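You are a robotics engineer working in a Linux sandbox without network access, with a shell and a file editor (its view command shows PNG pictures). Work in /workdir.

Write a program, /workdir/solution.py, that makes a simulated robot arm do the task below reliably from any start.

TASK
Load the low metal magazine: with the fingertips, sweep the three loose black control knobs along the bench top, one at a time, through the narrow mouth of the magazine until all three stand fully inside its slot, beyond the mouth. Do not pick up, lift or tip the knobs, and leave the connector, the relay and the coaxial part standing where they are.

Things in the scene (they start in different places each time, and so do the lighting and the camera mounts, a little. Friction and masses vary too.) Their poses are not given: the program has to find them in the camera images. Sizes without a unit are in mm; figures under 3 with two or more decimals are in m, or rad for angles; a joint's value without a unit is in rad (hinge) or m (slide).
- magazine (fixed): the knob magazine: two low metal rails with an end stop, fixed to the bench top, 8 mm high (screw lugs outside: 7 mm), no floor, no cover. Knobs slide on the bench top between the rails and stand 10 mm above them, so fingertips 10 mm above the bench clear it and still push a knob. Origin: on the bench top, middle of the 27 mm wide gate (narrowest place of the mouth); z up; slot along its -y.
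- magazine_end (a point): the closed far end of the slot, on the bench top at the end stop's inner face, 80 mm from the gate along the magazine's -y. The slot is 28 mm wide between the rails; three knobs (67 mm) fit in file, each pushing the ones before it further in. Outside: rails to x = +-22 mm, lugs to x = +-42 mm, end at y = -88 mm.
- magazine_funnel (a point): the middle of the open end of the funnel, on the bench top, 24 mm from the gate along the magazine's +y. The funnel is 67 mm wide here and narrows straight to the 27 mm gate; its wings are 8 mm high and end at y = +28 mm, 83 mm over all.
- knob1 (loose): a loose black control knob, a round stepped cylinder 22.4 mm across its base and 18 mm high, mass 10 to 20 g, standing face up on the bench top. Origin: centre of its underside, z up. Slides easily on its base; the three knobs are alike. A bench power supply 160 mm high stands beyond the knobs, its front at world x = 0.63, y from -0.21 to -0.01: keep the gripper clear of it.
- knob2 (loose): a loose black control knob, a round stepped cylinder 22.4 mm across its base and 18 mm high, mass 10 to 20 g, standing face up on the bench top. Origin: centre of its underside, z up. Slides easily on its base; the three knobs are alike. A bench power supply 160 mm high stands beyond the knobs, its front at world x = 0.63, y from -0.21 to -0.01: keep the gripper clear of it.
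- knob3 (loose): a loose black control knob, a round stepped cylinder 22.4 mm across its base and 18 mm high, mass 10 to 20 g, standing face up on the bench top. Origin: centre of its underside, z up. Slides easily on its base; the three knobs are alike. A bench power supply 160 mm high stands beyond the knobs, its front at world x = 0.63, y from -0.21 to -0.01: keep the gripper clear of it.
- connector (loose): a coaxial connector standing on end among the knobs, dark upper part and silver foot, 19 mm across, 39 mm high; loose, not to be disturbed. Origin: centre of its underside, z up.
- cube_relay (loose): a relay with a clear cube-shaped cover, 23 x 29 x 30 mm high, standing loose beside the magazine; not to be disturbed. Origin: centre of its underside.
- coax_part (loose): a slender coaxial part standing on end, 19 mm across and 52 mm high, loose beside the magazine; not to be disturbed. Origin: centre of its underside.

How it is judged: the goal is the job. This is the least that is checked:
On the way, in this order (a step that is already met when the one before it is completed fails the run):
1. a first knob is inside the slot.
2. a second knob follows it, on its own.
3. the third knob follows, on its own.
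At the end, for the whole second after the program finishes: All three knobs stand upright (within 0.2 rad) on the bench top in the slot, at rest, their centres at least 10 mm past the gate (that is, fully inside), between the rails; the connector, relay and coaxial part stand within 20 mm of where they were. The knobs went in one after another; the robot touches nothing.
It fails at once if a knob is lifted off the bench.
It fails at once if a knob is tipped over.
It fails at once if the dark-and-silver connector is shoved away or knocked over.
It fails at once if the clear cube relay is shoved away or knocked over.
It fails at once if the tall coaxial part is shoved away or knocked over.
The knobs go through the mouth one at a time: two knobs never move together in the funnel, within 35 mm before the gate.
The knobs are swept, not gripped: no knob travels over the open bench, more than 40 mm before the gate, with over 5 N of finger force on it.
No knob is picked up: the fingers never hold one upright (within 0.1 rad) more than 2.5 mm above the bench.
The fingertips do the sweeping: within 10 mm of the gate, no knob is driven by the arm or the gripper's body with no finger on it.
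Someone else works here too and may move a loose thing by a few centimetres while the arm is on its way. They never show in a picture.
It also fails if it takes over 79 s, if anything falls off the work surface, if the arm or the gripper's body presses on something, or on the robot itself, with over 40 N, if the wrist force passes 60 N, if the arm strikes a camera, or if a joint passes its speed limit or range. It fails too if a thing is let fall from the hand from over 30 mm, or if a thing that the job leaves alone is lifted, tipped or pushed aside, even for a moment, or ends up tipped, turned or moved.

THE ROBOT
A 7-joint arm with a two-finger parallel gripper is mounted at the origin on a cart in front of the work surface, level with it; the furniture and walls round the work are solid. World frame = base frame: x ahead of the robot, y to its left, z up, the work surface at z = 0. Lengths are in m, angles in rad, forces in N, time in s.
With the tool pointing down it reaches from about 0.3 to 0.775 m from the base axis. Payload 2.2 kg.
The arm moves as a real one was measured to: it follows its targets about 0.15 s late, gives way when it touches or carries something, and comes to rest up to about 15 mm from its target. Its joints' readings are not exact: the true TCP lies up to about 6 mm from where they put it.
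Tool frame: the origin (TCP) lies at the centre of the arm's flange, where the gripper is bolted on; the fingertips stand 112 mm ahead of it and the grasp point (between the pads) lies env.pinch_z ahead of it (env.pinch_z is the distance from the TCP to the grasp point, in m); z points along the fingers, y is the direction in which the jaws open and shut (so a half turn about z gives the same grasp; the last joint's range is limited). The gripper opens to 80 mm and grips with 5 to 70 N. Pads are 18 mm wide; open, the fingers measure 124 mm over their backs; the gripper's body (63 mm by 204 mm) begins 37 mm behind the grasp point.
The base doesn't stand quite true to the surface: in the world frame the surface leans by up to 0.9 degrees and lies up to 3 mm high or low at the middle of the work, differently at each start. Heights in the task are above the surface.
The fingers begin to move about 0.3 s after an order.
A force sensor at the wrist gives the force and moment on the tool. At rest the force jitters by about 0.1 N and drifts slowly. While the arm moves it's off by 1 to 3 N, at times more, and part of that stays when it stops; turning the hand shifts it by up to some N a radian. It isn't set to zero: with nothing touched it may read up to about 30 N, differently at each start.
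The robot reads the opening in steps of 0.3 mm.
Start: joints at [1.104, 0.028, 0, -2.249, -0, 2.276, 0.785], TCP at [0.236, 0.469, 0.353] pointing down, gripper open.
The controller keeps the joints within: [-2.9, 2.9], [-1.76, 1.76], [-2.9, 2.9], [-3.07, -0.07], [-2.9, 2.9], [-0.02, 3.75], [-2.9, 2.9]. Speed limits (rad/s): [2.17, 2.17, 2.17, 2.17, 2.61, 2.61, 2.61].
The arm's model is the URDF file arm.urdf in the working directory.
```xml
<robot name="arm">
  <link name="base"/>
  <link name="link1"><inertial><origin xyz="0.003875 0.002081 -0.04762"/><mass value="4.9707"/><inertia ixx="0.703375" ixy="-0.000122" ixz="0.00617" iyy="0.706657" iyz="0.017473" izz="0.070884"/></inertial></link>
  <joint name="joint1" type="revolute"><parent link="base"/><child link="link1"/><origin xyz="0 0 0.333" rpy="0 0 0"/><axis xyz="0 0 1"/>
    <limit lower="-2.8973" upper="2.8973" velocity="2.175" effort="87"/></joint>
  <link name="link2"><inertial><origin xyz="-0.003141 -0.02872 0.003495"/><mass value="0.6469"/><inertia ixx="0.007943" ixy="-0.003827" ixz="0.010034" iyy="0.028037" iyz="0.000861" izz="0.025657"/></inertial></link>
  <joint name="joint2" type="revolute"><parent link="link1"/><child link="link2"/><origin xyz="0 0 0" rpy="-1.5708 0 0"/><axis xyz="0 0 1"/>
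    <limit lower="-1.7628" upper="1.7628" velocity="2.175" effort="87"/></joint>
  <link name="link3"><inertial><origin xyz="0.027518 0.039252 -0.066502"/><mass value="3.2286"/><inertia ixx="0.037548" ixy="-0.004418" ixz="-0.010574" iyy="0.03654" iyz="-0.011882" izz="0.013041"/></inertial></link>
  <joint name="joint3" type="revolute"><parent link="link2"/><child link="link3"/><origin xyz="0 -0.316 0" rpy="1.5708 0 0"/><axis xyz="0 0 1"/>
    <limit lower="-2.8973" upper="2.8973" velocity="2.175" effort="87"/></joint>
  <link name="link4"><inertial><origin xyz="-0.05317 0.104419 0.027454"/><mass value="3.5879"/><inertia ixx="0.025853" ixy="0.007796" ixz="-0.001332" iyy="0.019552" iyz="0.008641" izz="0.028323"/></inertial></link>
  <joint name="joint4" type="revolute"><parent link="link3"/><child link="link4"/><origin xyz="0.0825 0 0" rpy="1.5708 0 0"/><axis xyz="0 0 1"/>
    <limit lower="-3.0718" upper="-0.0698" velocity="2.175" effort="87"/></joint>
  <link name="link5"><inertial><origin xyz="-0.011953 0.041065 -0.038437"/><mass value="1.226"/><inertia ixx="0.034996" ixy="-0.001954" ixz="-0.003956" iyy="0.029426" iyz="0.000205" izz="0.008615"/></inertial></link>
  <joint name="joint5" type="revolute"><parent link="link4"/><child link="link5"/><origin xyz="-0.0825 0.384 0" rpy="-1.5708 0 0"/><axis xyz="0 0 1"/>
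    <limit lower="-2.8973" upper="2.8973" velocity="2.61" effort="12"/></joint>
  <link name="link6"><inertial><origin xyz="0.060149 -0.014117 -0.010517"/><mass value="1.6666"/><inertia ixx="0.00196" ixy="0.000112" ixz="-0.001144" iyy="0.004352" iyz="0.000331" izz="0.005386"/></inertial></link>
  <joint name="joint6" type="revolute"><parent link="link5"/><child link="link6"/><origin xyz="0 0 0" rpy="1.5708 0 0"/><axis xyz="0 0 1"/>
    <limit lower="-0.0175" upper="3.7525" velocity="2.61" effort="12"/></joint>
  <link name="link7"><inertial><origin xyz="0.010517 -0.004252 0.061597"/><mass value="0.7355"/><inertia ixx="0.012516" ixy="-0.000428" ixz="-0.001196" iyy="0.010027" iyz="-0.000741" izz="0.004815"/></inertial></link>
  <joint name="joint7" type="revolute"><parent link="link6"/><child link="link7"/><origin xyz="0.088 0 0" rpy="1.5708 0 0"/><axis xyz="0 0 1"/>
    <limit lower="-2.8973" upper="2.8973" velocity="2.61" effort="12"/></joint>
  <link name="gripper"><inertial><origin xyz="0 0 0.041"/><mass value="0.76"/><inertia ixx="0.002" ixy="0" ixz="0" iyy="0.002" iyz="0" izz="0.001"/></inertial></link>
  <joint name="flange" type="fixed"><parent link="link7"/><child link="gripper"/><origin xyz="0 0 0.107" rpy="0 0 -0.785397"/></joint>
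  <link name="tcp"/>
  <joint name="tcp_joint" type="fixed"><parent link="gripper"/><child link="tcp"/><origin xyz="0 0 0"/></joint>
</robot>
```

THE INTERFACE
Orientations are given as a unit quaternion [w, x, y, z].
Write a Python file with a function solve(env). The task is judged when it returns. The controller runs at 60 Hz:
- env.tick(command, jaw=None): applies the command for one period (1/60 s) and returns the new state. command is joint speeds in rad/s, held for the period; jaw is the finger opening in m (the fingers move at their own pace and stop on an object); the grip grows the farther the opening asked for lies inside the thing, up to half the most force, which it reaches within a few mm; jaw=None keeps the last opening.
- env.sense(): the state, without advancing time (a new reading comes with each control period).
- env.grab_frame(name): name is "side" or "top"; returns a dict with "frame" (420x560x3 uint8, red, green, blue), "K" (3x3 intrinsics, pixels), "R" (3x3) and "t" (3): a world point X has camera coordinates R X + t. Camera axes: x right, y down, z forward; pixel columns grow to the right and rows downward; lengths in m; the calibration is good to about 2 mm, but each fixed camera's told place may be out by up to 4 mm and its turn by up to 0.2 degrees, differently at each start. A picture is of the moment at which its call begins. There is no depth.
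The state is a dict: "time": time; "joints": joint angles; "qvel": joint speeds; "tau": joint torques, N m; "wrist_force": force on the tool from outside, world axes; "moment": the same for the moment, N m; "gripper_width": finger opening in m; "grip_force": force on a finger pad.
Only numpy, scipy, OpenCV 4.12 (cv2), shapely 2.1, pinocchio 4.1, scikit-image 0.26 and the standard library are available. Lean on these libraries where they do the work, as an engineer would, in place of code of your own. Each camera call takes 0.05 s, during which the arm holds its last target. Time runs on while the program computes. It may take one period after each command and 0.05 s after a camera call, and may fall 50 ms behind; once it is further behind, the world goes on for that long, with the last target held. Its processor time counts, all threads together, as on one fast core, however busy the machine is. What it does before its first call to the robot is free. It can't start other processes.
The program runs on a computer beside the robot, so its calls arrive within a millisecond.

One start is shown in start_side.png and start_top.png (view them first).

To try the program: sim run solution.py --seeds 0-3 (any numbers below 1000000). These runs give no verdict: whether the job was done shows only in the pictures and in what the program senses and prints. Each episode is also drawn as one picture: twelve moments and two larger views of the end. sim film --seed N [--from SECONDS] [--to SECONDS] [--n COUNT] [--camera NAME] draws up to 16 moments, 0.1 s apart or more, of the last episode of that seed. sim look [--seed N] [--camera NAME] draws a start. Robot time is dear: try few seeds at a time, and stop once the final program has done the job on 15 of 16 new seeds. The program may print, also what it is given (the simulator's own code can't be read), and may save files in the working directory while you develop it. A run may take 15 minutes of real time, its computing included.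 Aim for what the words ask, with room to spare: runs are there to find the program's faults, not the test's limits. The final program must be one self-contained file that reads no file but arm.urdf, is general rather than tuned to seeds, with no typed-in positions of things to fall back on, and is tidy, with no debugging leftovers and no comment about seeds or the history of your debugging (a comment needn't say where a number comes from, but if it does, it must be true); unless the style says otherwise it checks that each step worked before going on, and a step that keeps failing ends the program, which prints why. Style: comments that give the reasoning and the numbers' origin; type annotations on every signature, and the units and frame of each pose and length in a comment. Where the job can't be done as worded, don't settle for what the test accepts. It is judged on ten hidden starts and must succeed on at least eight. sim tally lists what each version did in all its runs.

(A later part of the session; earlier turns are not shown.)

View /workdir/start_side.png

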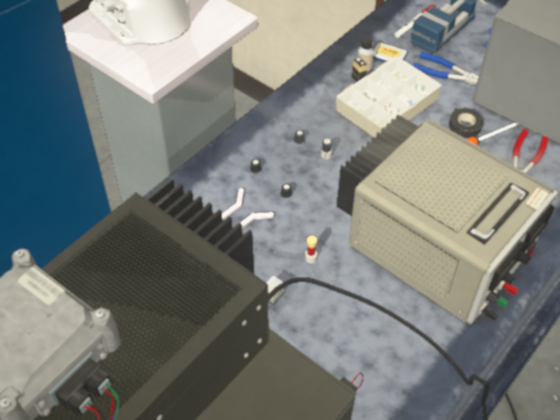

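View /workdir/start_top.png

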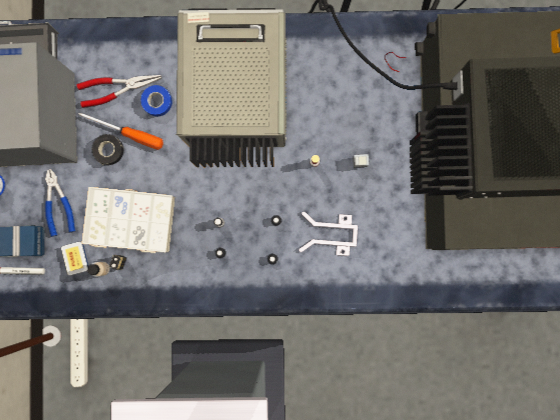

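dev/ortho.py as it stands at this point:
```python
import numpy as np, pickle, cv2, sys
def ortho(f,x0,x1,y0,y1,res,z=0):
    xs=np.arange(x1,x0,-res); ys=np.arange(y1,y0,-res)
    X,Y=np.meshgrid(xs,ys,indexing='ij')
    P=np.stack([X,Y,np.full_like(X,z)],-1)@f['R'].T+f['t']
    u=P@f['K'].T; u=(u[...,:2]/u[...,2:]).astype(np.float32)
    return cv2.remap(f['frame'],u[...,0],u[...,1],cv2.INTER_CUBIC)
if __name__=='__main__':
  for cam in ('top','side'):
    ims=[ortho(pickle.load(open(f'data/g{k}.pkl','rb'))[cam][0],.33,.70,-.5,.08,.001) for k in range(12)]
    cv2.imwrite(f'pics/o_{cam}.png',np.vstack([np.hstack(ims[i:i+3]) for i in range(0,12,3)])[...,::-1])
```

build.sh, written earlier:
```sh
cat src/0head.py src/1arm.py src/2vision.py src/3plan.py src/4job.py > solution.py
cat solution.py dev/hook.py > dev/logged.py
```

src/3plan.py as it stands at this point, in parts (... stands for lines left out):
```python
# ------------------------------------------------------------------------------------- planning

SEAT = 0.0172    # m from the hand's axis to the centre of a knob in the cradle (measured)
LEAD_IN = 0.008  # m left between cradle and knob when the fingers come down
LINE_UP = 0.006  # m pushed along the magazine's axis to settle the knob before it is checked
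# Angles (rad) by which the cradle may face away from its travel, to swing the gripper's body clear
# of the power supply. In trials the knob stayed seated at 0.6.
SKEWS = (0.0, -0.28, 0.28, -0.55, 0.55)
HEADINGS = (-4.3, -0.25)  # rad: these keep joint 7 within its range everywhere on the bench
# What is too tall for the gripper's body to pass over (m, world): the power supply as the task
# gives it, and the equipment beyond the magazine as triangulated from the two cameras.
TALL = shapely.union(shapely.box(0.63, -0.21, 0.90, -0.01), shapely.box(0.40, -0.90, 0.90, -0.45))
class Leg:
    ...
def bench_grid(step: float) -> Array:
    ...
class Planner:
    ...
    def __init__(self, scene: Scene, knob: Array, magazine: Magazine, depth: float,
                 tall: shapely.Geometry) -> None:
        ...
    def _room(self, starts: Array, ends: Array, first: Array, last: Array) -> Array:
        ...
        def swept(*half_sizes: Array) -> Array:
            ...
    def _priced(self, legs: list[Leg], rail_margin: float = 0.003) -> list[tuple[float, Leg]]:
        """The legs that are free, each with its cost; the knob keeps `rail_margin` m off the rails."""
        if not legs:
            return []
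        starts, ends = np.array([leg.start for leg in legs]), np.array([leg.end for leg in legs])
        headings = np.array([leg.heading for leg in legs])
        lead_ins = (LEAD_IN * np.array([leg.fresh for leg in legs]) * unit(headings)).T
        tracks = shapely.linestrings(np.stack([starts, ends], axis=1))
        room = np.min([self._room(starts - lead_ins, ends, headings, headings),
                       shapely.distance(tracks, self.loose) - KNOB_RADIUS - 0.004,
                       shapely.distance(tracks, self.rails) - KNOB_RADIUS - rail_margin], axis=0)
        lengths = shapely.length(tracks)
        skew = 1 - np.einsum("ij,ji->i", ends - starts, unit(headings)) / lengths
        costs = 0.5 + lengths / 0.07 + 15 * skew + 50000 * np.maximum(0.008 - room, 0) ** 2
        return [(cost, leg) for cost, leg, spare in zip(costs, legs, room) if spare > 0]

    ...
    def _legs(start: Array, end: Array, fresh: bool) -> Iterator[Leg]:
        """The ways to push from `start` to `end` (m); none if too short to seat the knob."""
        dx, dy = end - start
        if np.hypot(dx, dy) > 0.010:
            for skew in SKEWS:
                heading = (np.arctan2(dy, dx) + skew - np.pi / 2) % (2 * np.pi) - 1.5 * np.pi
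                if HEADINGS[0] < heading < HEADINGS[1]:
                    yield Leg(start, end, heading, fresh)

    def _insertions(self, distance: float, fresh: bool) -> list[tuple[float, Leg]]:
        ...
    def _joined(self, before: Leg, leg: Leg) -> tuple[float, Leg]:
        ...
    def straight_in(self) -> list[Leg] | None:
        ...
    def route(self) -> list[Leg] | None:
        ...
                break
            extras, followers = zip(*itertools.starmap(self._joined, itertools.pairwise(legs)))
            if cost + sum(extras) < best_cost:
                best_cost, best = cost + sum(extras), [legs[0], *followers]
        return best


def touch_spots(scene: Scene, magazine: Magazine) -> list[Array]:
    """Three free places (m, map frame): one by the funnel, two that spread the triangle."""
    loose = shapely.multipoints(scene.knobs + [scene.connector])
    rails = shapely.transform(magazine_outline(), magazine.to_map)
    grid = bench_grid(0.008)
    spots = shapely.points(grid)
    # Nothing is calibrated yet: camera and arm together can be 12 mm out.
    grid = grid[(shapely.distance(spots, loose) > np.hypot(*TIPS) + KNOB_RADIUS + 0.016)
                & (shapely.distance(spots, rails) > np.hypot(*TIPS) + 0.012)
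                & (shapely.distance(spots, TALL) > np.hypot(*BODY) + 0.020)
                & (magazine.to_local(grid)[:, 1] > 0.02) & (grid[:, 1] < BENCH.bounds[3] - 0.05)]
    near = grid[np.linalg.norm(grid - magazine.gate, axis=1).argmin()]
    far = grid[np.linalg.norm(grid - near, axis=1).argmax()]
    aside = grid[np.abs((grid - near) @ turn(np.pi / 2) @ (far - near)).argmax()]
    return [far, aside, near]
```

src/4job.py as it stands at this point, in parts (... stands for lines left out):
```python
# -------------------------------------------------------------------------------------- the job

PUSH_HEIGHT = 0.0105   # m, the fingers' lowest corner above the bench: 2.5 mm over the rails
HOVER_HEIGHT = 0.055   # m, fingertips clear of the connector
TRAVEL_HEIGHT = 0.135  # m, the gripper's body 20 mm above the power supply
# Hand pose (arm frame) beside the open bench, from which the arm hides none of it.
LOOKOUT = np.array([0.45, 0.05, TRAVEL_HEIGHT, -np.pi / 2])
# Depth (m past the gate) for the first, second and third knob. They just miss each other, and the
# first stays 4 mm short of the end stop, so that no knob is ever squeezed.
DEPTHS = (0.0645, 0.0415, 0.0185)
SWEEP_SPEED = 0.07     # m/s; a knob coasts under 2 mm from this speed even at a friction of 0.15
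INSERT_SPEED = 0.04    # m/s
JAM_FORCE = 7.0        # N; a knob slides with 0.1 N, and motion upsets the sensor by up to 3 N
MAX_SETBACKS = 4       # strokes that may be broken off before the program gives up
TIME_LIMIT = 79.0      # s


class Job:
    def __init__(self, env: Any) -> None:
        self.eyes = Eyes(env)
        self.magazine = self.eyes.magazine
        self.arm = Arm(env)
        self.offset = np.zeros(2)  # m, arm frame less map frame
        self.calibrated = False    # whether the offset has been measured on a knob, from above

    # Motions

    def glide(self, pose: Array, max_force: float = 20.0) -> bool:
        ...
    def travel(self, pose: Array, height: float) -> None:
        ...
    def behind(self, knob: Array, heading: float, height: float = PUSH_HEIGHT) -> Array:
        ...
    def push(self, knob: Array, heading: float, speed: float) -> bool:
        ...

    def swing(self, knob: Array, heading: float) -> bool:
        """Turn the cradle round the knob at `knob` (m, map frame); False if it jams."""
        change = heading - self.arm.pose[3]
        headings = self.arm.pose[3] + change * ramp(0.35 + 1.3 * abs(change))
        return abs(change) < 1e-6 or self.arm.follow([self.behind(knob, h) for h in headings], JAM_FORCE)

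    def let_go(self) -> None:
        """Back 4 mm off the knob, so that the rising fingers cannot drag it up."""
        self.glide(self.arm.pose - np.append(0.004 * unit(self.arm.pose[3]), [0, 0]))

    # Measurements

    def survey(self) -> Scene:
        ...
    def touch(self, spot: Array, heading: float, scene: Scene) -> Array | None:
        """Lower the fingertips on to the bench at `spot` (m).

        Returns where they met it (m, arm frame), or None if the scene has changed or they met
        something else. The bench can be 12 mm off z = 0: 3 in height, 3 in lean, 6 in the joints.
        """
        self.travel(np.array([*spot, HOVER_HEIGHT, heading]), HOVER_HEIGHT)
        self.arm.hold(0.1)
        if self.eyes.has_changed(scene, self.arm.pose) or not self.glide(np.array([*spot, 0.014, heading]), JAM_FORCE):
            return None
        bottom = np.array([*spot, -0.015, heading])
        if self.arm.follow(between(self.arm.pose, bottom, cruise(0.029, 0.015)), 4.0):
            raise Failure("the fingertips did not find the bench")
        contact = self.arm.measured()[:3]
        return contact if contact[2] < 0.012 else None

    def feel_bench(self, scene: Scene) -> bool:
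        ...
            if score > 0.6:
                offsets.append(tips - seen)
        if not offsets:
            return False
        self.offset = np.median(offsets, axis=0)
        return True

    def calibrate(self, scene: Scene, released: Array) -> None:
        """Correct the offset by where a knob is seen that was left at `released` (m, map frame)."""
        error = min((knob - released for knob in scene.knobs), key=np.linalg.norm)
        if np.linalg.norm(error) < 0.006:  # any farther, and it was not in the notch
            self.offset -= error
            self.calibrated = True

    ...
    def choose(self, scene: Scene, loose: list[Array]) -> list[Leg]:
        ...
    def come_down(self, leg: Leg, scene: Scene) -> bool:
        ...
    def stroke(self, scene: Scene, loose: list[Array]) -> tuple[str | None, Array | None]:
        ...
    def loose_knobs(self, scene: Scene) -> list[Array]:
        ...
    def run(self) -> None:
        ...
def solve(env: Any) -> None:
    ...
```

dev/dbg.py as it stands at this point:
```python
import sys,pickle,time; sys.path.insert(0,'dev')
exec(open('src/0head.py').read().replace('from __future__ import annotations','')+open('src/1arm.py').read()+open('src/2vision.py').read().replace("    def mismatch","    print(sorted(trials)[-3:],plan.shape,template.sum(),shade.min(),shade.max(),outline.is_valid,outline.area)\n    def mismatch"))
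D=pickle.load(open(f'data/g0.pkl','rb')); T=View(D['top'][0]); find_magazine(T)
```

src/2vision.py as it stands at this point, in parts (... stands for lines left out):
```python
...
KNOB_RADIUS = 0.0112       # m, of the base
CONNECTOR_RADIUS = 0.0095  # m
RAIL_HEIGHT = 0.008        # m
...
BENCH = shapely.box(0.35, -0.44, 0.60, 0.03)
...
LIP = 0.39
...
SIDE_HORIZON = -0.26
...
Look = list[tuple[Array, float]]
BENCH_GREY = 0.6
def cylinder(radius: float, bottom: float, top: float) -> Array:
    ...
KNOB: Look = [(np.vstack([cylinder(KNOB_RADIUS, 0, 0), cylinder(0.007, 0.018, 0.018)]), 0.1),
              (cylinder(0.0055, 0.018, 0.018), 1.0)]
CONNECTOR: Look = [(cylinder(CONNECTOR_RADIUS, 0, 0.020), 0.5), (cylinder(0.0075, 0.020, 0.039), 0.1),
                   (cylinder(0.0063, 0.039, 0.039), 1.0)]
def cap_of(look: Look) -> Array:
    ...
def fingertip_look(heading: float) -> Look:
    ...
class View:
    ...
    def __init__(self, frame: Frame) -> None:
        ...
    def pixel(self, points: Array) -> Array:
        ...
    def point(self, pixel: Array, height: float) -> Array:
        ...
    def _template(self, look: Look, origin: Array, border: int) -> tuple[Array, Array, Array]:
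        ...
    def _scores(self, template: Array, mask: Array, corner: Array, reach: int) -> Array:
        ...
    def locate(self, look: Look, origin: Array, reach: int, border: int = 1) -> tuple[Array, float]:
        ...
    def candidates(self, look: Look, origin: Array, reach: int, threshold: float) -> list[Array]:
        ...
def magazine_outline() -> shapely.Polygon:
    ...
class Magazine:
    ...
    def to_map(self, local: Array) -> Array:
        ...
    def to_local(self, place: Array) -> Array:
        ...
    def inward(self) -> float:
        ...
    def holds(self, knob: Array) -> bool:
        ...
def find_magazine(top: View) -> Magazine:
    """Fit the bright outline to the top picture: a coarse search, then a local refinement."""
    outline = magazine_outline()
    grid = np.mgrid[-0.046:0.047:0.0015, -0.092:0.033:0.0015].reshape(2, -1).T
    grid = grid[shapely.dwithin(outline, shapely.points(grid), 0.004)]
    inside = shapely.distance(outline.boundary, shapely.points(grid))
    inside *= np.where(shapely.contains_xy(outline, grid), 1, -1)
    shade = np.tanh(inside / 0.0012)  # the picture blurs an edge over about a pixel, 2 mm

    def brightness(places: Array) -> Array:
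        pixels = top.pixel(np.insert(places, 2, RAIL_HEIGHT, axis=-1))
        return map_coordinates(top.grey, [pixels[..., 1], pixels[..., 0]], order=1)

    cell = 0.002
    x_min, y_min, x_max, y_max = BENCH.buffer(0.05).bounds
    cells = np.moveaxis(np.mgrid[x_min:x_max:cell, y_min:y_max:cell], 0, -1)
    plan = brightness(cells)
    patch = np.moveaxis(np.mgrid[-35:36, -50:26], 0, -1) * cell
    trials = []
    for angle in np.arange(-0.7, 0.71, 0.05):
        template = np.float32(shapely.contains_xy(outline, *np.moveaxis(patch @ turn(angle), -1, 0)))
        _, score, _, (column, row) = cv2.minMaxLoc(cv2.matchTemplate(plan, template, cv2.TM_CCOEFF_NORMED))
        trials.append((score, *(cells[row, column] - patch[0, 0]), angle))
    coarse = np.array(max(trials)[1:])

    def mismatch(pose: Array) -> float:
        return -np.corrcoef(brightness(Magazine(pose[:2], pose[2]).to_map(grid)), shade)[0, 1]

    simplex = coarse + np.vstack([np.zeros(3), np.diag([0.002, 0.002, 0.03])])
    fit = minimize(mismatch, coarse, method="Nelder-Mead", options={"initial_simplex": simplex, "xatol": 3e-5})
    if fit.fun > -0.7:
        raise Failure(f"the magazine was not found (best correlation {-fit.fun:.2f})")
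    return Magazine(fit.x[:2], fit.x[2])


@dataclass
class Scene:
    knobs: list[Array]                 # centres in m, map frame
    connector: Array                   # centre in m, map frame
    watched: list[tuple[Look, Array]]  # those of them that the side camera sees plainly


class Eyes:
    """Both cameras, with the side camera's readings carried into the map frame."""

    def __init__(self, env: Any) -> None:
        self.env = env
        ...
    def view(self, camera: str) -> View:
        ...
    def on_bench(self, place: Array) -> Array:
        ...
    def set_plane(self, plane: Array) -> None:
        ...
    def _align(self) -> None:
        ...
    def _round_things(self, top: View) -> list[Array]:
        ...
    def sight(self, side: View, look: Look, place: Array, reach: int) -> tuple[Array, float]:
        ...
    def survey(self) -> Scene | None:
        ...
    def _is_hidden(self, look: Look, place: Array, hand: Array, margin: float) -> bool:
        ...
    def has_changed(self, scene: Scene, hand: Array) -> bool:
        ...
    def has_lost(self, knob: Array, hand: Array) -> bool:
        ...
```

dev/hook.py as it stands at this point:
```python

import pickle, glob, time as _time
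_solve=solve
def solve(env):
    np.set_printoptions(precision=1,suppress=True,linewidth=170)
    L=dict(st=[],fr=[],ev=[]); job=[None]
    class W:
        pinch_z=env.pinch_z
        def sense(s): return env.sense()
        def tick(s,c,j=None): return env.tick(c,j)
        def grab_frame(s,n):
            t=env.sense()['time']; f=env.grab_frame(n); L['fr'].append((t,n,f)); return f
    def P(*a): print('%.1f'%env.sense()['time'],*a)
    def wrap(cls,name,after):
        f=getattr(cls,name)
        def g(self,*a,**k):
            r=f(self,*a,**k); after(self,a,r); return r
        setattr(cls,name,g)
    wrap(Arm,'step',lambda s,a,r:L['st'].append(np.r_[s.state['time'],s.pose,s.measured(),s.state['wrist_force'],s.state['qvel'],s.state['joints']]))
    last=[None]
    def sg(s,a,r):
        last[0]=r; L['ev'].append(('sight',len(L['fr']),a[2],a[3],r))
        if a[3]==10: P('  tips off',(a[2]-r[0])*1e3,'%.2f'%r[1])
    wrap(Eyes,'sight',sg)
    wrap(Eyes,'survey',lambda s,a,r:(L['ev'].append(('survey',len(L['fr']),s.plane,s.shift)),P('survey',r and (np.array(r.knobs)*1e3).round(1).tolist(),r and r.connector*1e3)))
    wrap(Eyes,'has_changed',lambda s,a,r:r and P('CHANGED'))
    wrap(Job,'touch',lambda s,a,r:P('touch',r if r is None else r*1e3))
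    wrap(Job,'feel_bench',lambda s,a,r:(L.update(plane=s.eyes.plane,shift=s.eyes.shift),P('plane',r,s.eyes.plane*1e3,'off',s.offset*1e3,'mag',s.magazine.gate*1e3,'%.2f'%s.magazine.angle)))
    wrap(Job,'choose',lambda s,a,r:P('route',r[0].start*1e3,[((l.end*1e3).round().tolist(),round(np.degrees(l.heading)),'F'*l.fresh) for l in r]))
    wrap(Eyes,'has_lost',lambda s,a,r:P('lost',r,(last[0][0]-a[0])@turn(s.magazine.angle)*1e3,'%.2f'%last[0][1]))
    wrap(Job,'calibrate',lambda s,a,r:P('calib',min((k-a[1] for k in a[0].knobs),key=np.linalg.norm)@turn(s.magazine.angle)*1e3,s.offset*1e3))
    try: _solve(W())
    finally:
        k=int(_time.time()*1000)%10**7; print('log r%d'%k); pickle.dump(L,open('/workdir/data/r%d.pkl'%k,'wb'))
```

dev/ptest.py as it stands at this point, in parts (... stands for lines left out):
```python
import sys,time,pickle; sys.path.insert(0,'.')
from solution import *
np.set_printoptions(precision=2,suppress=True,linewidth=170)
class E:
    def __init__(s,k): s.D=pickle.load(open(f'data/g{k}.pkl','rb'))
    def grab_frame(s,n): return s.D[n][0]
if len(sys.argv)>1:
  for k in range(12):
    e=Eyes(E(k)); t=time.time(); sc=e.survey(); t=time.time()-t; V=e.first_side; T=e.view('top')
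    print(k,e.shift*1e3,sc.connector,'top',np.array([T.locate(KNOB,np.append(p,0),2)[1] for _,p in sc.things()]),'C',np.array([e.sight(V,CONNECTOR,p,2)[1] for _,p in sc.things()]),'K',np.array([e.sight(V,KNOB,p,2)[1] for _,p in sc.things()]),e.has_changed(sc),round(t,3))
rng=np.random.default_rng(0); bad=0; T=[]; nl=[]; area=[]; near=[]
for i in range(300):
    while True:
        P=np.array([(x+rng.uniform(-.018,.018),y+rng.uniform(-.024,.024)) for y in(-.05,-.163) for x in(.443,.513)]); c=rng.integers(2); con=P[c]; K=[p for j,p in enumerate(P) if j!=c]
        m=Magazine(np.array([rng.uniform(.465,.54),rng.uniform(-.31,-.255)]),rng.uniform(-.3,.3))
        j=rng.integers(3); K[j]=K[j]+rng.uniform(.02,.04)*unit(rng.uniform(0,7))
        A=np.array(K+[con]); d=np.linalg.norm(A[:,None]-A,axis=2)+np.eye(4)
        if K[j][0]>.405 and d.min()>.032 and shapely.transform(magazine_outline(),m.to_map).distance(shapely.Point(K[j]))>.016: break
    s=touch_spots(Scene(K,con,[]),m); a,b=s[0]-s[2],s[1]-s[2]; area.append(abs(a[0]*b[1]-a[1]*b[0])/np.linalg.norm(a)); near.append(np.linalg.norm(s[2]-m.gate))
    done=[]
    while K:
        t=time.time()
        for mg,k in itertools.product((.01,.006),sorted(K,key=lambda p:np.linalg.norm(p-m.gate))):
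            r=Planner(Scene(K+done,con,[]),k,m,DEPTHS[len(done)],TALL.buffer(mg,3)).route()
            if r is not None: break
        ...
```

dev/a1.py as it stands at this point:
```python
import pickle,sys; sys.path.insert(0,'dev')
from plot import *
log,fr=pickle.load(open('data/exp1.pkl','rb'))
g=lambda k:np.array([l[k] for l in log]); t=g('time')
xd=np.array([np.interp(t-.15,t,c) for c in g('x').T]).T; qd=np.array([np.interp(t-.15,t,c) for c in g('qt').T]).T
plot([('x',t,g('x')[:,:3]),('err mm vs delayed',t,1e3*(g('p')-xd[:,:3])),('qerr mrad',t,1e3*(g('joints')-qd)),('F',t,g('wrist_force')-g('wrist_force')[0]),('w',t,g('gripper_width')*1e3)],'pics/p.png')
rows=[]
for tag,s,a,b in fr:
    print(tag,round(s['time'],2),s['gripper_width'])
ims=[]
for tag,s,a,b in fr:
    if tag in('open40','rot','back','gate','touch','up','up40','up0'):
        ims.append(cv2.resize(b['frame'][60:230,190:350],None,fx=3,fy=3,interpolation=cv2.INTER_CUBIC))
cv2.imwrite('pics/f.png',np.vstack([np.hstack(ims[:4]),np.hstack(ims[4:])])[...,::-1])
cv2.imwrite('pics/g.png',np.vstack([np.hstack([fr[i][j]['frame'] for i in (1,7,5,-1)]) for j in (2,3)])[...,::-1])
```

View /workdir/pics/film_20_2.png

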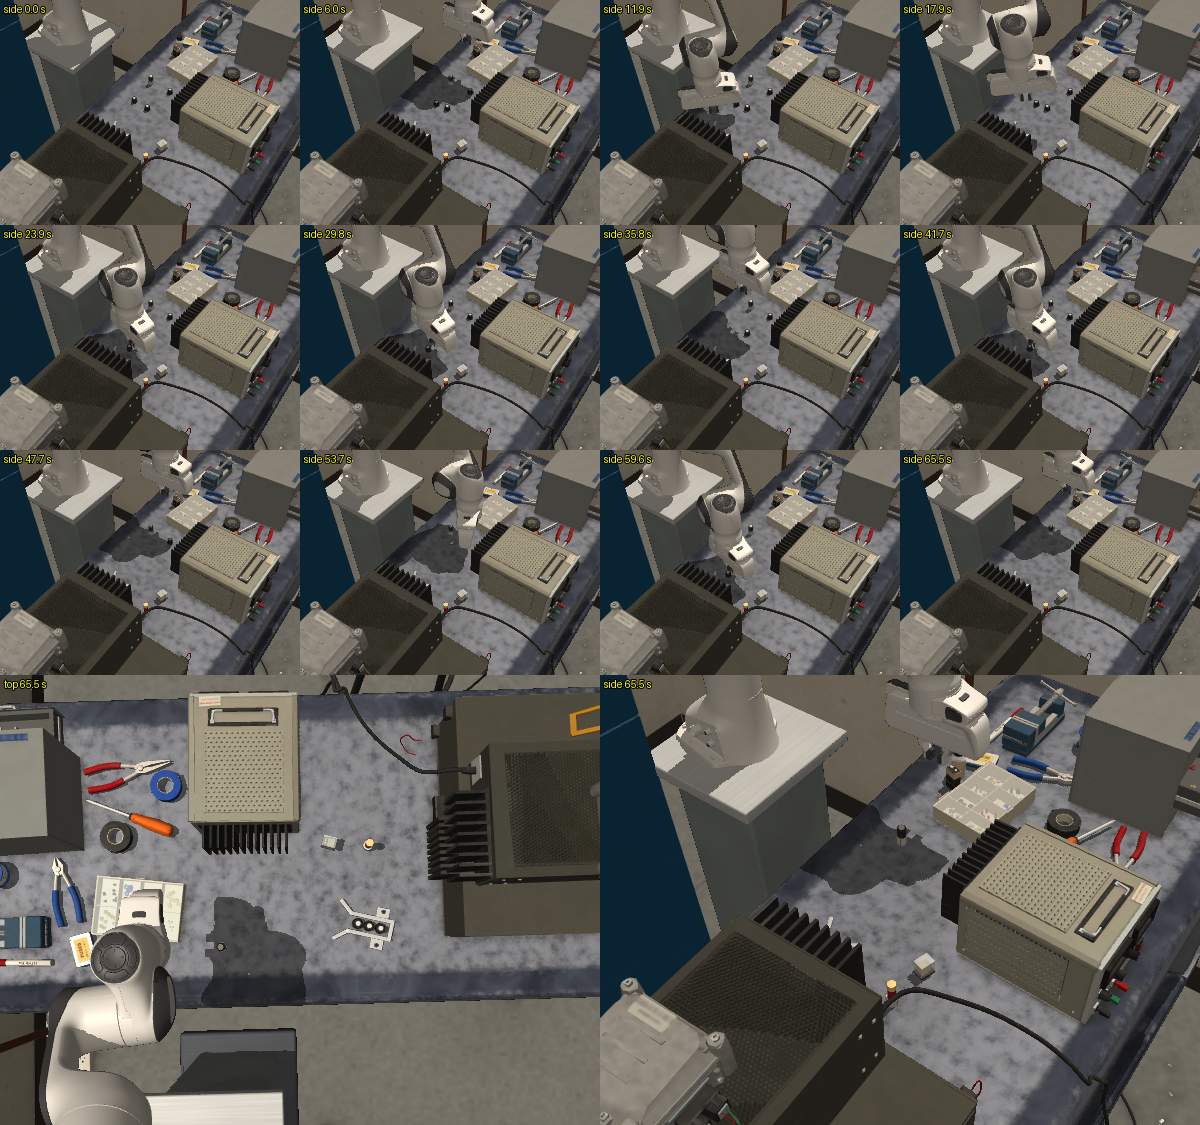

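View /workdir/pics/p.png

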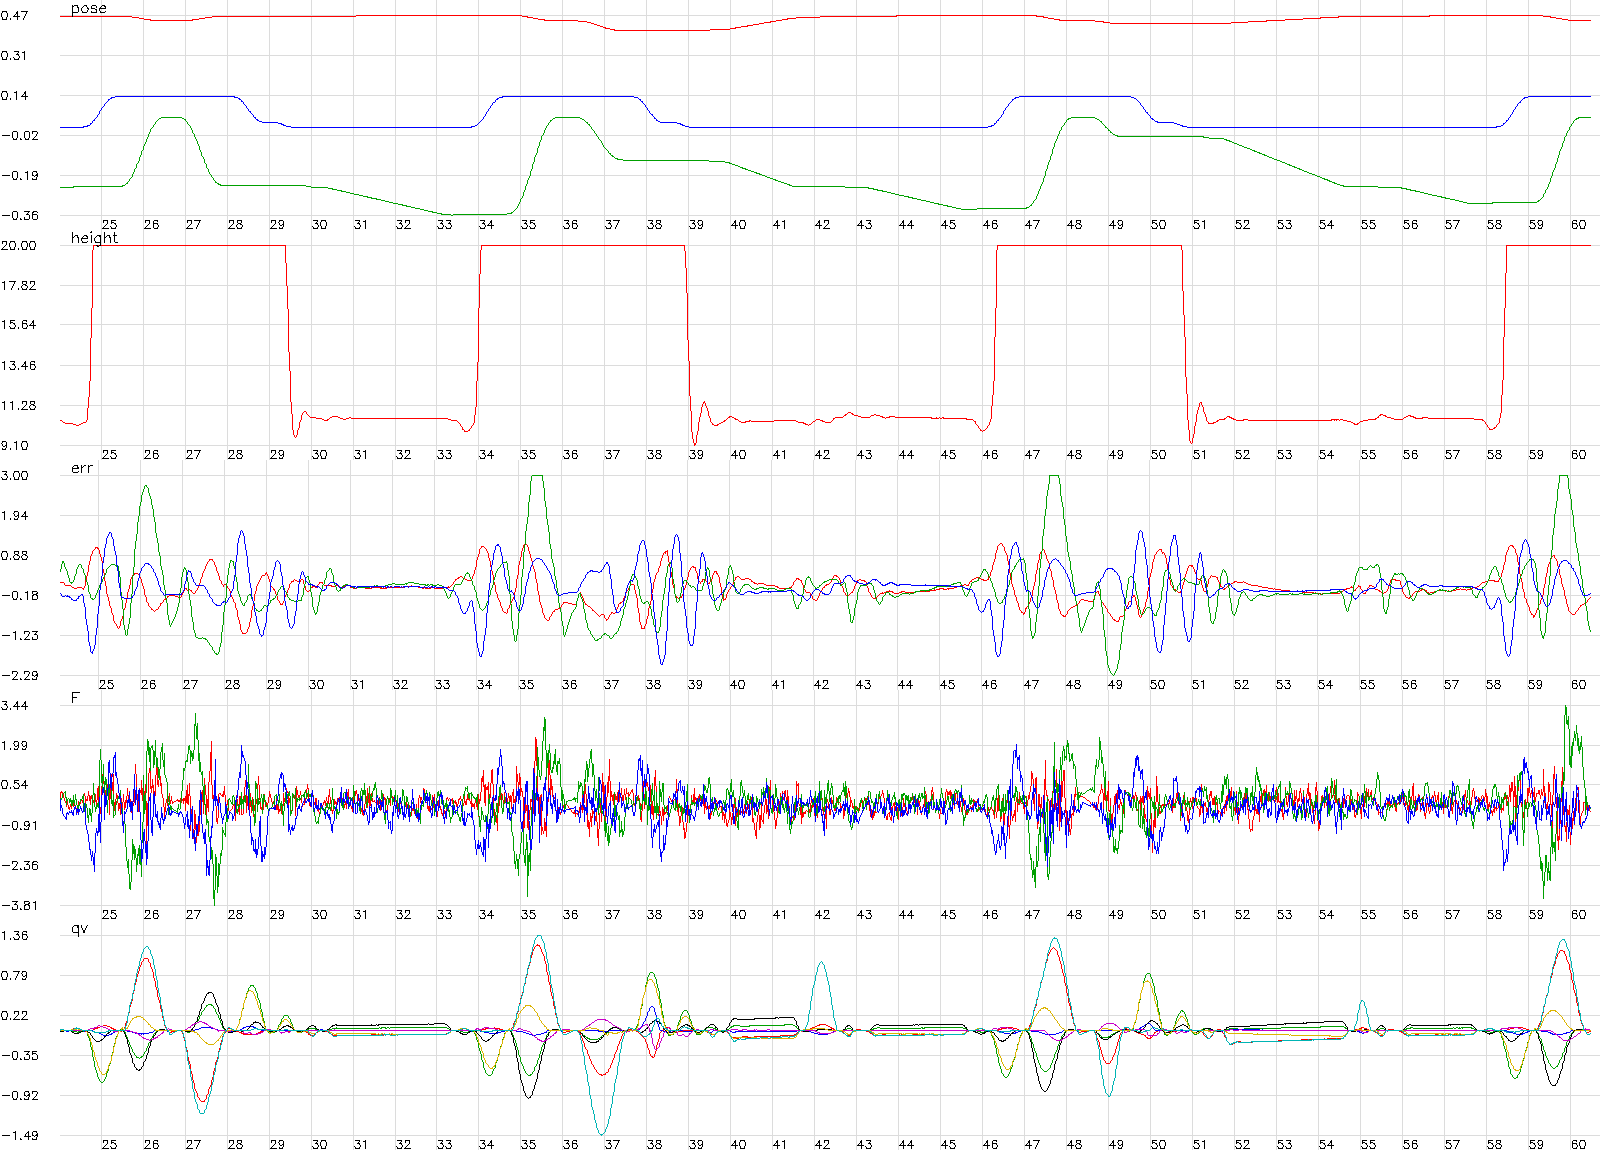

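```bash
cd /workdir; python3 - <<'E'
s=open('src/3plan.py').read()
s=s.replace("LINE_UP = 0.006  # m pushed along the magazine's axis to settle the knob before it is checked\n","")
s=s.replace("np.hypot(dx, dy) > 0.010","np.hypot(dx, dy) > 0.007")
s=s[:s.index("def touch_spots")]+'''def touch_spot(scene: Scene, magazine: Magazine, heading: float, touched: list[Array]) -> Array:
    """The next free place (m, map frame) at which to touch the bench, after those in `touched`.

    The first two spread a wide triangle. The third is by the funnel, where height matters most.
    """
    grid = bench_grid(0.006)
    grid = grid[(magazine.to_local(grid)[:, 1] > 0.02) & (grid[:, 1] < BENCH.bounds[3] - 0.05)]
    tips, body = (shapely.polygons(footprint(size, grid, np.full(len(grid), heading))) for size in (TIPS, BODY))
    error = 0.012  # m: nothing is calibrated yet, so the errors of camera and arm add up
    # With the fingertips on the bench the gripper's body is too low to pass over the connector,
    # or over the coaxial part, which stands beyond the open bench.
    grid = grid[(shapely.distance(tips, shapely.MultiPoint(scene.knobs)) > KNOB_RADIUS + error)
                & (shapely.distance(tips, shapely.transform(magazine_outline(), magazine.to_map)) > error)
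                & (shapely.distance(body, shapely.Point(scene.connector)) > CONNECTOR_RADIUS + error)
                & (shapely.bounds(body)[:, 2] < BENCH.bounds[2])]
    near = grid[np.linalg.norm(grid - magazine.gate, axis=1).argmin()]
    if not touched:
        return grid[np.linalg.norm(grid - near, axis=1).argmax()]
    if len(touched) == 1:
        return grid[np.abs((grid - near) @ turn(np.pi / 2) @ (touched[0] - near)).argmax()]
    return near


'''
open('src/3plan.py','w').write(s)

s=open('src/4job.py').read()
s=s.replace("HOVER_HEIGHT = 0.055   # m, fingertips clear of the connector","HOVER_HEIGHT = 0.062   # m, fingertips clear of the connector while the bench's height is unknown")
s=s.replace("""SWEEP_SPEED = 0.07     # m/s; a knob coasts under 2 mm from this speed even at a friction of 0.15
INSERT_SPEED = 0.04    # m/s
""","""SWEEP_SPEED = 0.085    # m/s; stopping takes 0.3 s, gentle enough that the knob does not coast on
INSERT_SPEED = 0.05    # m/s
TOUCH_SPEED = 0.015    # m/s; meeting the bench at this speed gives about 9 N
""")
a=s.index("    def let_go"); b=s.index("    def calibrate")
s=s[:a]+'''    def let_go(self) -> Array:
        """Back 4 mm off the knob, so that the rising fingers cannot drag it up.

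        Returns where (m, map frame) the knob should stand, if it was in the cradle.
        """
        self.arm.hold(0.1)
        hand = self.arm.measured()
        self.glide(self.arm.pose - np.append(0.004 * unit(hand[3]), [0, 0]))
        return hand[:2] + SEAT * unit(hand[3]) - self.offset

    # Measurements

    def survey(self) -> None:
        """Take the arm out of the cameras' way and find the loose things."""
        for aside in (0.0, 0.08, 0.16):  # m; moving on shifts the arm's shadow
            self.travel(LOOKOUT + (0, aside, 0, 0), TRAVEL_HEIGHT)
            self.arm.hold(0.15)
            scene = self.eyes.survey()
            if scene is not None:
                # If nothing has moved, any alarm was a trick of the shadows and would only recur.
                self.scene = replace(scene, watched=[]) if scene.is_like(self.scene) else scene
                return
        raise Failure("three knobs and the connector cannot all be seen")

    def touch(self, spot: Array, heading: float, ceiling: float) -> Array | None:
        """Lower the fingertips on to the bench at `spot` (m), slowly below z = `ceiling` (m).

        Returns where they met it (m, arm frame), or None if the scene has changed or they met
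        something higher.
        """
        self.travel(np.array([*spot, HOVER_HEIGHT, heading]), HOVER_HEIGHT)
        if self.eyes.has_changed(self.scene, self.arm.pose):
            return None
        if not self.glide(np.array([*spot, ceiling, heading]), JAM_FORCE):
            return None
        bottom = np.array([*spot, -BENCH_ERROR - 0.003, heading])
        if self.arm.follow(between(self.arm.pose, bottom, cruise(ceiling - bottom[2], TOUCH_SPEED)), 4.0):
            raise Failure("the fingertips did not find the bench")
        contact = self.arm.measured()[:3]
        return contact if contact[2] < BENCH_ERROR else None

    def feel_bench(self) -> None:
        """Measure the bench's plane by touch, and a first offset from the touching fingertips."""
        # Facing the side camera, the two fingertips make a plain, symmetrical pattern.
        dx, dy = self.eyes.first_side.position[:2] - BENCH.centroid.coords[0]
        heading = np.arctan2(dy, dx)
        contacts: list[Array] = []  # m, arm frame
        pictures = []
        while len(contacts) < 3:
            spot = touch_spot(self.scene, self.magazine, heading, [contact[:2] for contact in contacts])
            ceiling = BENCH_ERROR
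            if contacts:
                ceiling = contacts[-1][2] + MAX_SLOPE * np.linalg.norm(spot - contacts[-1][:2])
            contact = self.touch(spot, heading, ceiling + 0.002)
            if contact is None:
                self.note_setback("things were not as seen where the bench was to be touched")
                self.survey()
                continue
            contacts.append(contact)
            pictures.append(self.eyes.view("side"))
        points = np.array(contacts)
        plane = np.linalg.solve(np.column_stack([points[:, :2], np.ones(3)]), points[:, 2])
        self.glide(self.arm.pose + (0, 0, 0.005, 0), np.inf)  # off the bench while the program thinks
        if np.hypot(*plane[:2]) > MAX_SLOPE:
            raise Failure("the three touches do not lie on a level bench")
        self.eyes.set_plane(plane)
        sightings = [self.eyes.sight(side, fingertip_look(heading), tips[:2], 10)
                     for side, tips in zip(pictures, contacts)]
        offsets = [tips[:2] - seen for tips, (seen, score) in zip(contacts, sightings) if score > 0.6]
        if not offsets:
            raise Failure("the side camera did not find the fingertips")
        self.offset = np.median(offsets, axis=0)

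    def calibrate(self, released: Array) -> bool:
        """Correct the offset by where a knob is seen that was left at `released` (m, map frame)."""
        error = min((knob - released for knob in self.scene.knobs), key=np.linalg.norm)
        if np.linalg.norm(error) > 0.006:  # it cannot have been in the notch
            return False
        self.offset -= error
        self.calibrated = True
        return True

    # Strokes

    def loose_knobs(self) -> list[Array]:
        """Centres (m, map frame) of the knobs that are not yet in the slot, nearest first."""
        loose = [knob for knob in self.scene.knobs if not self.magazine.holds(knob)]
        return sorted(loose, key=lambda knob: np.linalg.norm(knob - self.magazine.gate))

    def choose(self) -> list[Leg]:
        """The way into the slot for the nearest knob that has one."""
        loose = self.loose_knobs()
        # The margin (m) round tall things shrinks, if it must, to the arm's own error.
        for margin, knob in itertools.product((0.010, 0.006), loose):
            tall = shapely.transform(TALL.buffer(margin, 3), lambda xy: xy - self.offset)
            planner = Planner(self.scene, knob, self.magazine, DEPTHS[3 - len(loose)], tall)
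            legs = (planner.straight_in() if self.calibrated else None) or planner.route()
            if legs:
                return legs
        raise Failure("no knob has a free way into the magazine")

    def come_down(self, leg: Leg) -> bool:
        """Take the leg's knob into the cradle; False if things are not as they were seen."""
        start = leg.start - LEAD_IN * unit(leg.heading)
        self.travel(self.behind(start, leg.heading), TRAVEL_HEIGHT)
        # The second look is from just above the knobs. The descent overshoots by about 1 mm.
        for height in (0.030, PUSH_HEIGHT + 0.001):
            if self.eyes.has_changed(self.scene, self.arm.pose):
                return False
            if not self.glide(self.behind(start, leg.heading, height), JAM_FORCE):
                return False
        self.scene.watched = [(look, place) for look, place in self.scene.watched
                              if np.linalg.norm(place - leg.start) > KNOB_RADIUS]
        # Meet the knob squarely, so that it is in the notch before any skewed travel begins.
        return self.push(leg.start, leg.heading, INSERT_SPEED)

    def stroke(self) -> tuple[str | None, Array | None]:
        """Sweep one knob to the magazine's axis and, once the offset is sure, on into the slot.

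        Returns what went wrong, if anything, and where (m, map frame) the cradle let the knob go
        if that is short of its place in the slot.
        """
        legs = self.choose()
        for leg in legs:
            inserting = leg is legs[-1]
            if inserting and not self.calibrated:
                return None, self.let_go()
            if leg.fresh and leg is not legs[0]:
                self.let_go()
            if not (self.come_down(leg) if leg.fresh else self.swing(leg.start, leg.heading)):
                self.let_go()
                return "things were not as seen when the fingers came to a knob", None
            if inserting:
                self.arm.hold(0.1)
                if self.eyes.has_lost(leg.start, self.arm.pose):
                    self.let_go()
                    return "the knob was not seen in the cradle", None
            if not self.push(leg.end, leg.heading, INSERT_SPEED if inserting else SWEEP_SPEED):
                return "the fingers met resistance", self.let_go()
        self.let_go()
        return None, None

    def note_setback(self, trouble: str) -> None:
        """Report a step that has to be done again, and give up if that keeps happening."""
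        self.setbacks += 1
        if self.setbacks > MAX_SETBACKS:
            raise Failure(f"{self.setbacks} steps went wrong; in the last, {trouble}")
        print(f"{self.arm.state['time']:.1f} s: {trouble}; looking again.")

    def run(self) -> None:
        self.survey()
        self.feel_bench()
        while outside := len(self.loose_knobs()):
            if self.arm.state["time"] > TIME_LIMIT - 7:  # s that the shortest stroke takes
                raise Failure(f"out of time with {outside} knob(s) outside")
            trouble, released = self.stroke()
            self.survey()
            if released is not None and not self.calibrate(released):
                trouble = "the knob was not found where the cradle had left it"
            elif released is None and len(self.loose_knobs()) >= outside:
                trouble = trouble or "the knob did not end up in the slot"
            if trouble:
                self.note_setback(trouble)
        places = sorted((self.magazine.to_local(knob) * 1e3 for knob in self.scene.knobs), key=lambda p: p[1])
        print("Loaded. Knobs in the magazine's frame (mm):", *(f"({x:.1f}, {y:.1f})" for x, y in places))


'''+s[s.index("def solve"):]
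s=s.replace("MAX_SETBACKS = 4       # strokes that may be broken off before the program gives up","""BENCH_ERROR = 0.012    # m that the bench can be off z = 0: 3 in height, 3 in lean, 6 in the joints
MAX_SLOPE = 0.035      # of the bench in the arm frame: 0.9 degrees of lean, and the arm's own error
MAX_SETBACKS = 5       # steps that may be done again before the program gives up""").replace("3 in height, 3 in lean, 6 in the joints","3 mm height, 3 lean, 6 the joints")
s=s.replace("""        self.calibrated = False    # whether the offset has been measured on a knob, from above
""","""        self.calibrated = False    # whether the offset has been measured on a knob, from above
        self.scene: Scene | None = None
        self.setbacks = 0
""")
open('src/4job.py','w').write(s)

s=open('src/2vision.py').read()
s=s.replace('''sees plainly

''','''sees plainly

    def is_like(self, other: Scene | None) -> bool:
        """Whether everything stands within 3 mm of where it does in `other`."""
        return other is not None and shapely.hausdorff_distance(
            *(shapely.MultiPoint(scene.knobs + [scene.connector]) for scene in (self, other))) < 0.003

''')
open('src/2vision.py','w').write(s)
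s=open('src/3plan.py').read()
s=s.replace("lengths / 0.07","lengths / 0.085")
open('src/3plan.py','w').write(s)

s=open('dev/hook.py').read()
s=s.replace("min((k-a[1] for k in a[0].knobs)","min((k-a[0] for k in s.scene.knobs)")
open('dev/hook.py','w').write(s)
s=open('dev/ptest.py').read()
s=s.replace("s=touch_spots(Scene(K,con,[]),m);","s=[]; [s.append(touch_spot(Scene(K,con,[]),m,-.92,s)) for _ in range(3)]; w=np.linalg.solve(np.c_[s,np.ones(3)].T,np.append(m.to_map([0,-.047]),1)); amp.append(np.linalg.norm(w));").replace("bad=0;","bad=0; amp=[];")+"print('amp',np.percentile(amp,[50,95,100]))\n"
open('dev/ptest.py','w').write(s)
E
sh dev/build.sh; OMP_NUM_THREADS=1 python3 dev/ptest.py | tail -2
python3 - <<'E'
import pickle,numpy as np,cv2,sys
sys.path.insert(0,'dev'); from ortho import ortho
D=[pickle.load(open(f'data/g{k}.pkl','rb')) for k in range(12)]
ims=[np.mean([ortho(d[c][0],.30,.72,-.55,.22,.001,z) for d in D],0).astype(np.uint8) for c,z in(('top',0),('side',0),('top',.048),('side',.048))]
for im in ims:
    for x in np.arange(.3,.72,.05): cv2.line(im,(0,int((.72-x)*1000+.5)),(770,int((.72-x)*1000+.5)),(255,0,0)); cv2.putText(im,'%.2f'%x,(0,int((.72-x)*1000)),0,.4,(255,255,0))
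    for y in np.arange(-.55,.22,.05): cv2.line(im,(int((.22-y)*1000+.5),0),(int((.22-y)*1000+.5),420),(255,0,0)); cv2.putText(im,'%.2f'%y,(int((.22-y)*1000),10),0,.4,(255,255,0))
cv2.imwrite('pics/f.png',np.vstack([np.hstack(ims[:2]),np.hstack(ims[2:])])[...,::-1])
E
```

View /workdir/pics/f.png

```text
11 0.0649890677134196 0.5104632377624512 [  0   0 636 162   0   0  48  43] [24.42 45.89 67.13] [48.31 69.85 97.2 ]
amp [1.69 2.6  4.37]
```

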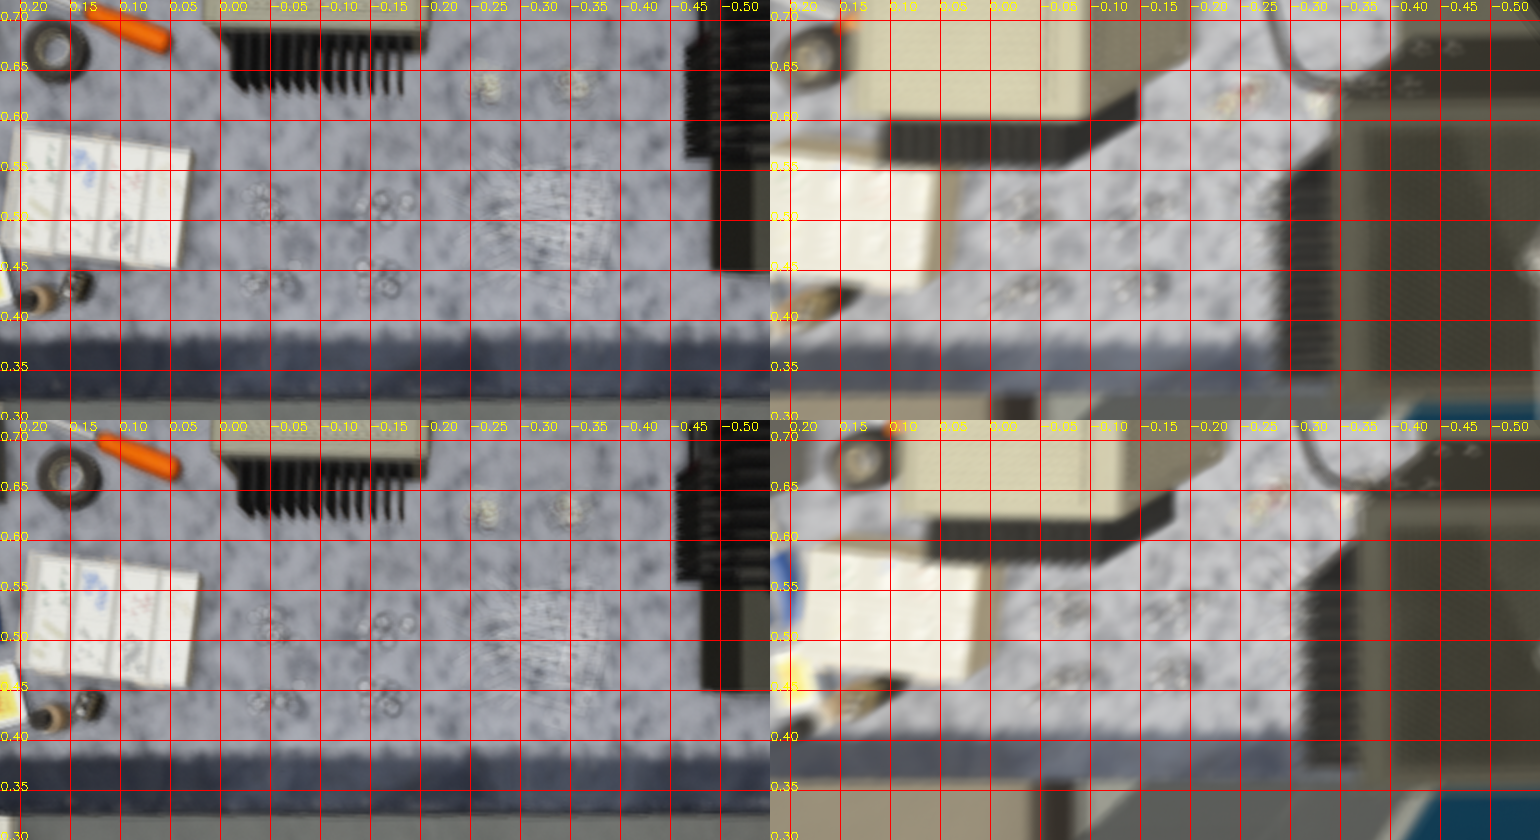

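```bash
cd /workdir; sim run dev/logged.py --seeds 8-11
```

```text
seed 8: ran (54.72 s, 0.12 s of it while the program computed)
  peaks (forces smoothed over 0.04 s; joint_speed as a share of its limit): {'wrist_N': 10.2, 'joint_speed': 0.61}; upsets: ['knob1 was moved 16 mm at 3.1 s']
  printed:
    2.3 survey [[499.3, -166.6], [450.8, -171.0], [433.8, -70.7]] [504.3 -51.3]
    3.7 CHANGED
    3.7 touch None
    3.6 s: things were not as seen where the bench was to be touched; looking again.
    6.0 survey [[499.3, -166.6], [433.8, -70.7], [459.8, -157.9]] [504.3 -51.3]
    9.2 touch [425.3 -20.8   2.3]
    12.5 touch [ 425.2 -224.8    3. ]
    15.2 touch [ 485. -225.    3.]
    15.7   tips off [1.9 0.9] 0.89
    15.7   tips off [ 3.  -1.8] 0.88
    15.7   tips off [ 2.1 -1.8] 0.88
    15.7 plane None [ 0.4 -3.3  2. ] off [ 2.1 -1.8] mag [ 486.9 -261.3] 0.17
    15.7 route [ 499.3 -166.6] [([477.0, -207.0], -134, 'F'), ([498.0, -325.0], -80, '')]
    25.0 survey [[477.4, -206.8], [433.8, -70.7], [459.8, -157.9]] [504.3 -51.3]
    25.0 calib [-0.1  0.2] [ 2.3 -2. ]
    25.0 route [ 477.4 -206.8] [([498.0, -325.0], -80, 'F')]
    28.1 lost False [0.2 0. ] 0.93
    33.6 survey [[498.4, -323.8], [433.8, -70.7], [459.8, -157.9]] [504.3 -51.3]
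    33.6 route [ 459.8 -157.9] [([477.0, -207.0], -70, 'F'), ([494.0, -302.0], -80, '')]
    38.3 lost False [0.2 0.5] 0.92
    43.3 survey [[498.5, -323.7], [494.5, -301.3], [433.8, -70.7]] [504.3 -51.3]
    43.4 route [433.8 -70.7] [([477.0, -207.0], -72, 'F'), ([490.0, -280.0], -80, '')]
    48.9 lost False [-0.1  0.6] 0.93
    53.4 survey [[498.5, -323.7], [494.5, -301.2], [490.5, -278.7]] [504.3 -51.3]
    Loaded. Knobs in the magazine's frame (mm): (0.7, -63.5) (0.7, -40.6) (0.6, -17.8)
    log r2555057
seed 9: ran (57.73 s, 0.28 s of it while the program computed)
  peaks (forces smoothed over 0.04 s; joint_speed as a share of its limit): {'wrist_N': 8.53, 'joint_speed': 0.61}; upsets: ['knob1 was moved 22 mm at 2.9 s']
  printed:
    2.3 survey [[453.4, -142.3], [512.3, -43.0], [503.4, -166.4]] [436.2 -36.6]
    3.8 CHANGED
    3.8 touch None
    3.7 s: things were not as seen where the bench was to be touched; looking again.
    6.2 survey [[434.4, -153.2], [512.3, -43.0], [503.4, -166.4]] [436.2 -36.6]
    9.5 touch [473.3 -74.8   1.8]
    12.8 touch [ 425.  -297.1    3.9]
    15.6 touch [ 485.2 -255.     3.2]
    16.1   tips off [-3.1 -3.8] 0.88
    16.1   tips off [-17.4   0.5] 0.40
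    16.1   tips off [-5.1 -4.5] 0.89
    16.1 plane None [-5.8 -7.9  4. ] off [-4.1 -4.1] mag [ 531.5 -300.8] 0.16
    16.2 route [ 503.4 -166.4] [([523.0, -247.0], -77, 'F'), ([542.0, -364.0], -81, '')]
    24.1 survey [[522.9, -245.6], [434.3, -153.2], [512.3, -43.0]] [436.2 -36.7]
    24.1 calib [0.2 0.8] [-4.2 -4.9]
    24.1 route [ 522.4 -245.7] [([542.0, -364.0], -81, 'F')]
    27.3 lost False [ 1.6 -0.6] 0.94
    33.0 survey [[434.3, -153.2], [512.3, -43.0], [542.9, -363.6]] [436.2 -36.7]
    33.0 route [ 434.3 -153.2] [([523.0, -247.0], -47, 'F'), ([538.0, -342.0], -65, '')]
    39.3 lost False [1.4 0.3] 0.87
    44.7 survey [[538.9, -341.1], [512.2, -43.0], [543.0, -363.6]] [436.2 -36.6]
    44.8 route [512.2 -43. ] [([505.0, -165.0], -93, 'F'), ([523.0, -247.0], -78, ''), ([535.0, -319.0], -81, '')]
    51.8 lost False [ 1.4 -0. ] 0.95
    56.4 survey [[535.0, -318.4], [538.9, -341.0], [542.9, -363.6]] [436.2 -36.7]
    Loaded. Knobs in the magazine's frame (mm): (1.1, -63.8) (0.8, -40.9) (0.6, -18.0)
    log r2553941
seed 10: ran (54.43 s, 0.27 s of it while the program computed)
  peaks (forces smoothed over 0.04 s; joint_speed as a share of its limit): {'wrist_N': 9.7, 'joint_speed': 0.61}
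  printed:
    2.3 survey [[443.4, -181.2], [510.6, -140.2], [445.3, -39.9]] [502.7 -41. ]
    5.5 touch [ 425.3 -140.7    5.4]
    8.5 touch [ 425.1 -261.     5.1]
    11.2 touch [ 485.  -255.     4.9]
    11.7   tips off [ 2.2 -4.7] 0.89
    11.7   tips off [ 0.8 -4.4] 0.87
    11.7   tips off [-0.1 -4.2] 0.89
    11.7 plane None [-4.4  2.4  7.6] off [ 0.8 -4.4] mag [ 532.3 -305.4] -0.21
    11.8 route [ 443.4 -181.2] [([505.0, -229.0], -38, 'F'), ([536.0, -288.0], -62, ''), ([519.0, -368.0], -102, '')]
    21.7 survey [[537.0, -286.7], [510.6, -140.2], [445.3, -40.0]] [502.7 -40.9]
    21.7 calib [0.3 1.3] [ 0.3 -5.6]
    21.7 route [ 536.3 -286.5] [([519.0, -368.0], -102, 'F')]
    25.0 lost False [ 1.8 -1.8] 0.82
    30.0 survey [[519.4, -368.0], [510.6, -140.2], [445.3, -39.9]] [502.7 -40.9]
    30.0 route [ 510.6 -140.2] [([505.0, -213.0], -78, 'F'), ([536.0, -288.0], -67, ''), ([524.0, -346.0], -102, '')]
    37.2 lost False [ 1.5 -0.5] 0.83
    41.7 survey [[524.0, -345.7], [519.4, -368.0], [445.3, -40.0]] [502.7 -40.9]
    41.7 route [445.3 -40. ] [([536.0, -288.0], -70, 'F'), ([528.0, -324.0], -102, '')]
    49.2 lost False [ 1.5 -0.6] 0.83
    53.1 survey [[528.6, -323.4], [519.4, -368.0], [524.0, -345.6]] [502.7 -40.9]
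    Loaded. Knobs in the magazine's frame (mm): (0.5, -63.9) (0.3, -41.1) (0.2, -18.4)
    log r2540940
seed 11: ran (57.73 s, 0.27 s of it while the program computed)
  peaks (forces smoothed over 0.04 s; joint_speed as a share of its limit): {'wrist_N': 10.03, 'joint_speed': 0.61}
  printed:
    2.3 survey [[428.2, -144.7], [519.7, -159.9], [440.8, -67.6]] [511.2 -55.7]
    5.7 touch [425.3 -20.7  -2.3]
    9.0 touch [ 425.3 -230.7   -0.8]
    11.8 touch [ 485.  -260.9    0.1]
    12.2   tips off [7.6 0.7] 0.84
    12.2   tips off [5.8 0.3] 0.87
    12.2   tips off [ 4.8 -0.2] 0.85
    12.2 plane None [11.8 -6.9 -7.4] off [5.8 0.3] mag [ 469. -290.] -0.28
    12.2 route [ 519.7 -159.9] [([489.0, -165.0], -171, 'F'), ([484.0, -237.0], -110, ''), ([451.0, -352.0], -106, '')]
    24.6 survey [[483.4, -234.9], [428.2, -144.7], [440.8, -67.6]] [511.2 -55.7]
    24.6 calib [-1.7  1.7] [ 7.  -1.8]
    24.6 route [ 484.9 -235.4] [([451.0, -352.0], -106, 'F')]
    27.8 lost False [-0.2 -0.3] 0.91
    33.6 survey [[428.2, -144.7], [440.8, -67.6], [452.2, -350.9]] [511.2 -55.7]
    33.7 route [ 428.2 -144.7] [([484.0, -237.0], -59, 'F'), ([457.0, -330.0], -106, '')]
    40.1 lost False [0.7 0.9] 0.90
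    45.3 survey [[440.8, -67.6], [458.3, -328.7], [452.1, -350.7]] [511.2 -55.7]
    45.4 route [440.8 -67.6] [([484.0, -237.0], -76, 'F'), ([464.0, -308.0], -106, '')]
    51.7 lost False [0.4 0.7] 0.91
    56.4 survey [[452.1, -350.7], [458.3, -328.5], [464.5, -306.9]] [511.2 -55.7]
    Loaded. Knobs in the magazine's frame (mm): (0.7, -63.0) (0.4, -39.9) (0.4, -17.4)
    log r2549402
seed 8 drawn, picture: /workdir/pics/film_24_8.png
seed 9 drawn, picture: /workdir/pics/film_24_9.png
seed 10 drawn, picture: /workdir/pics/film_24_10.png
seed 11 drawn, picture: /workdir/pics/film_24_11.png
4 run
```

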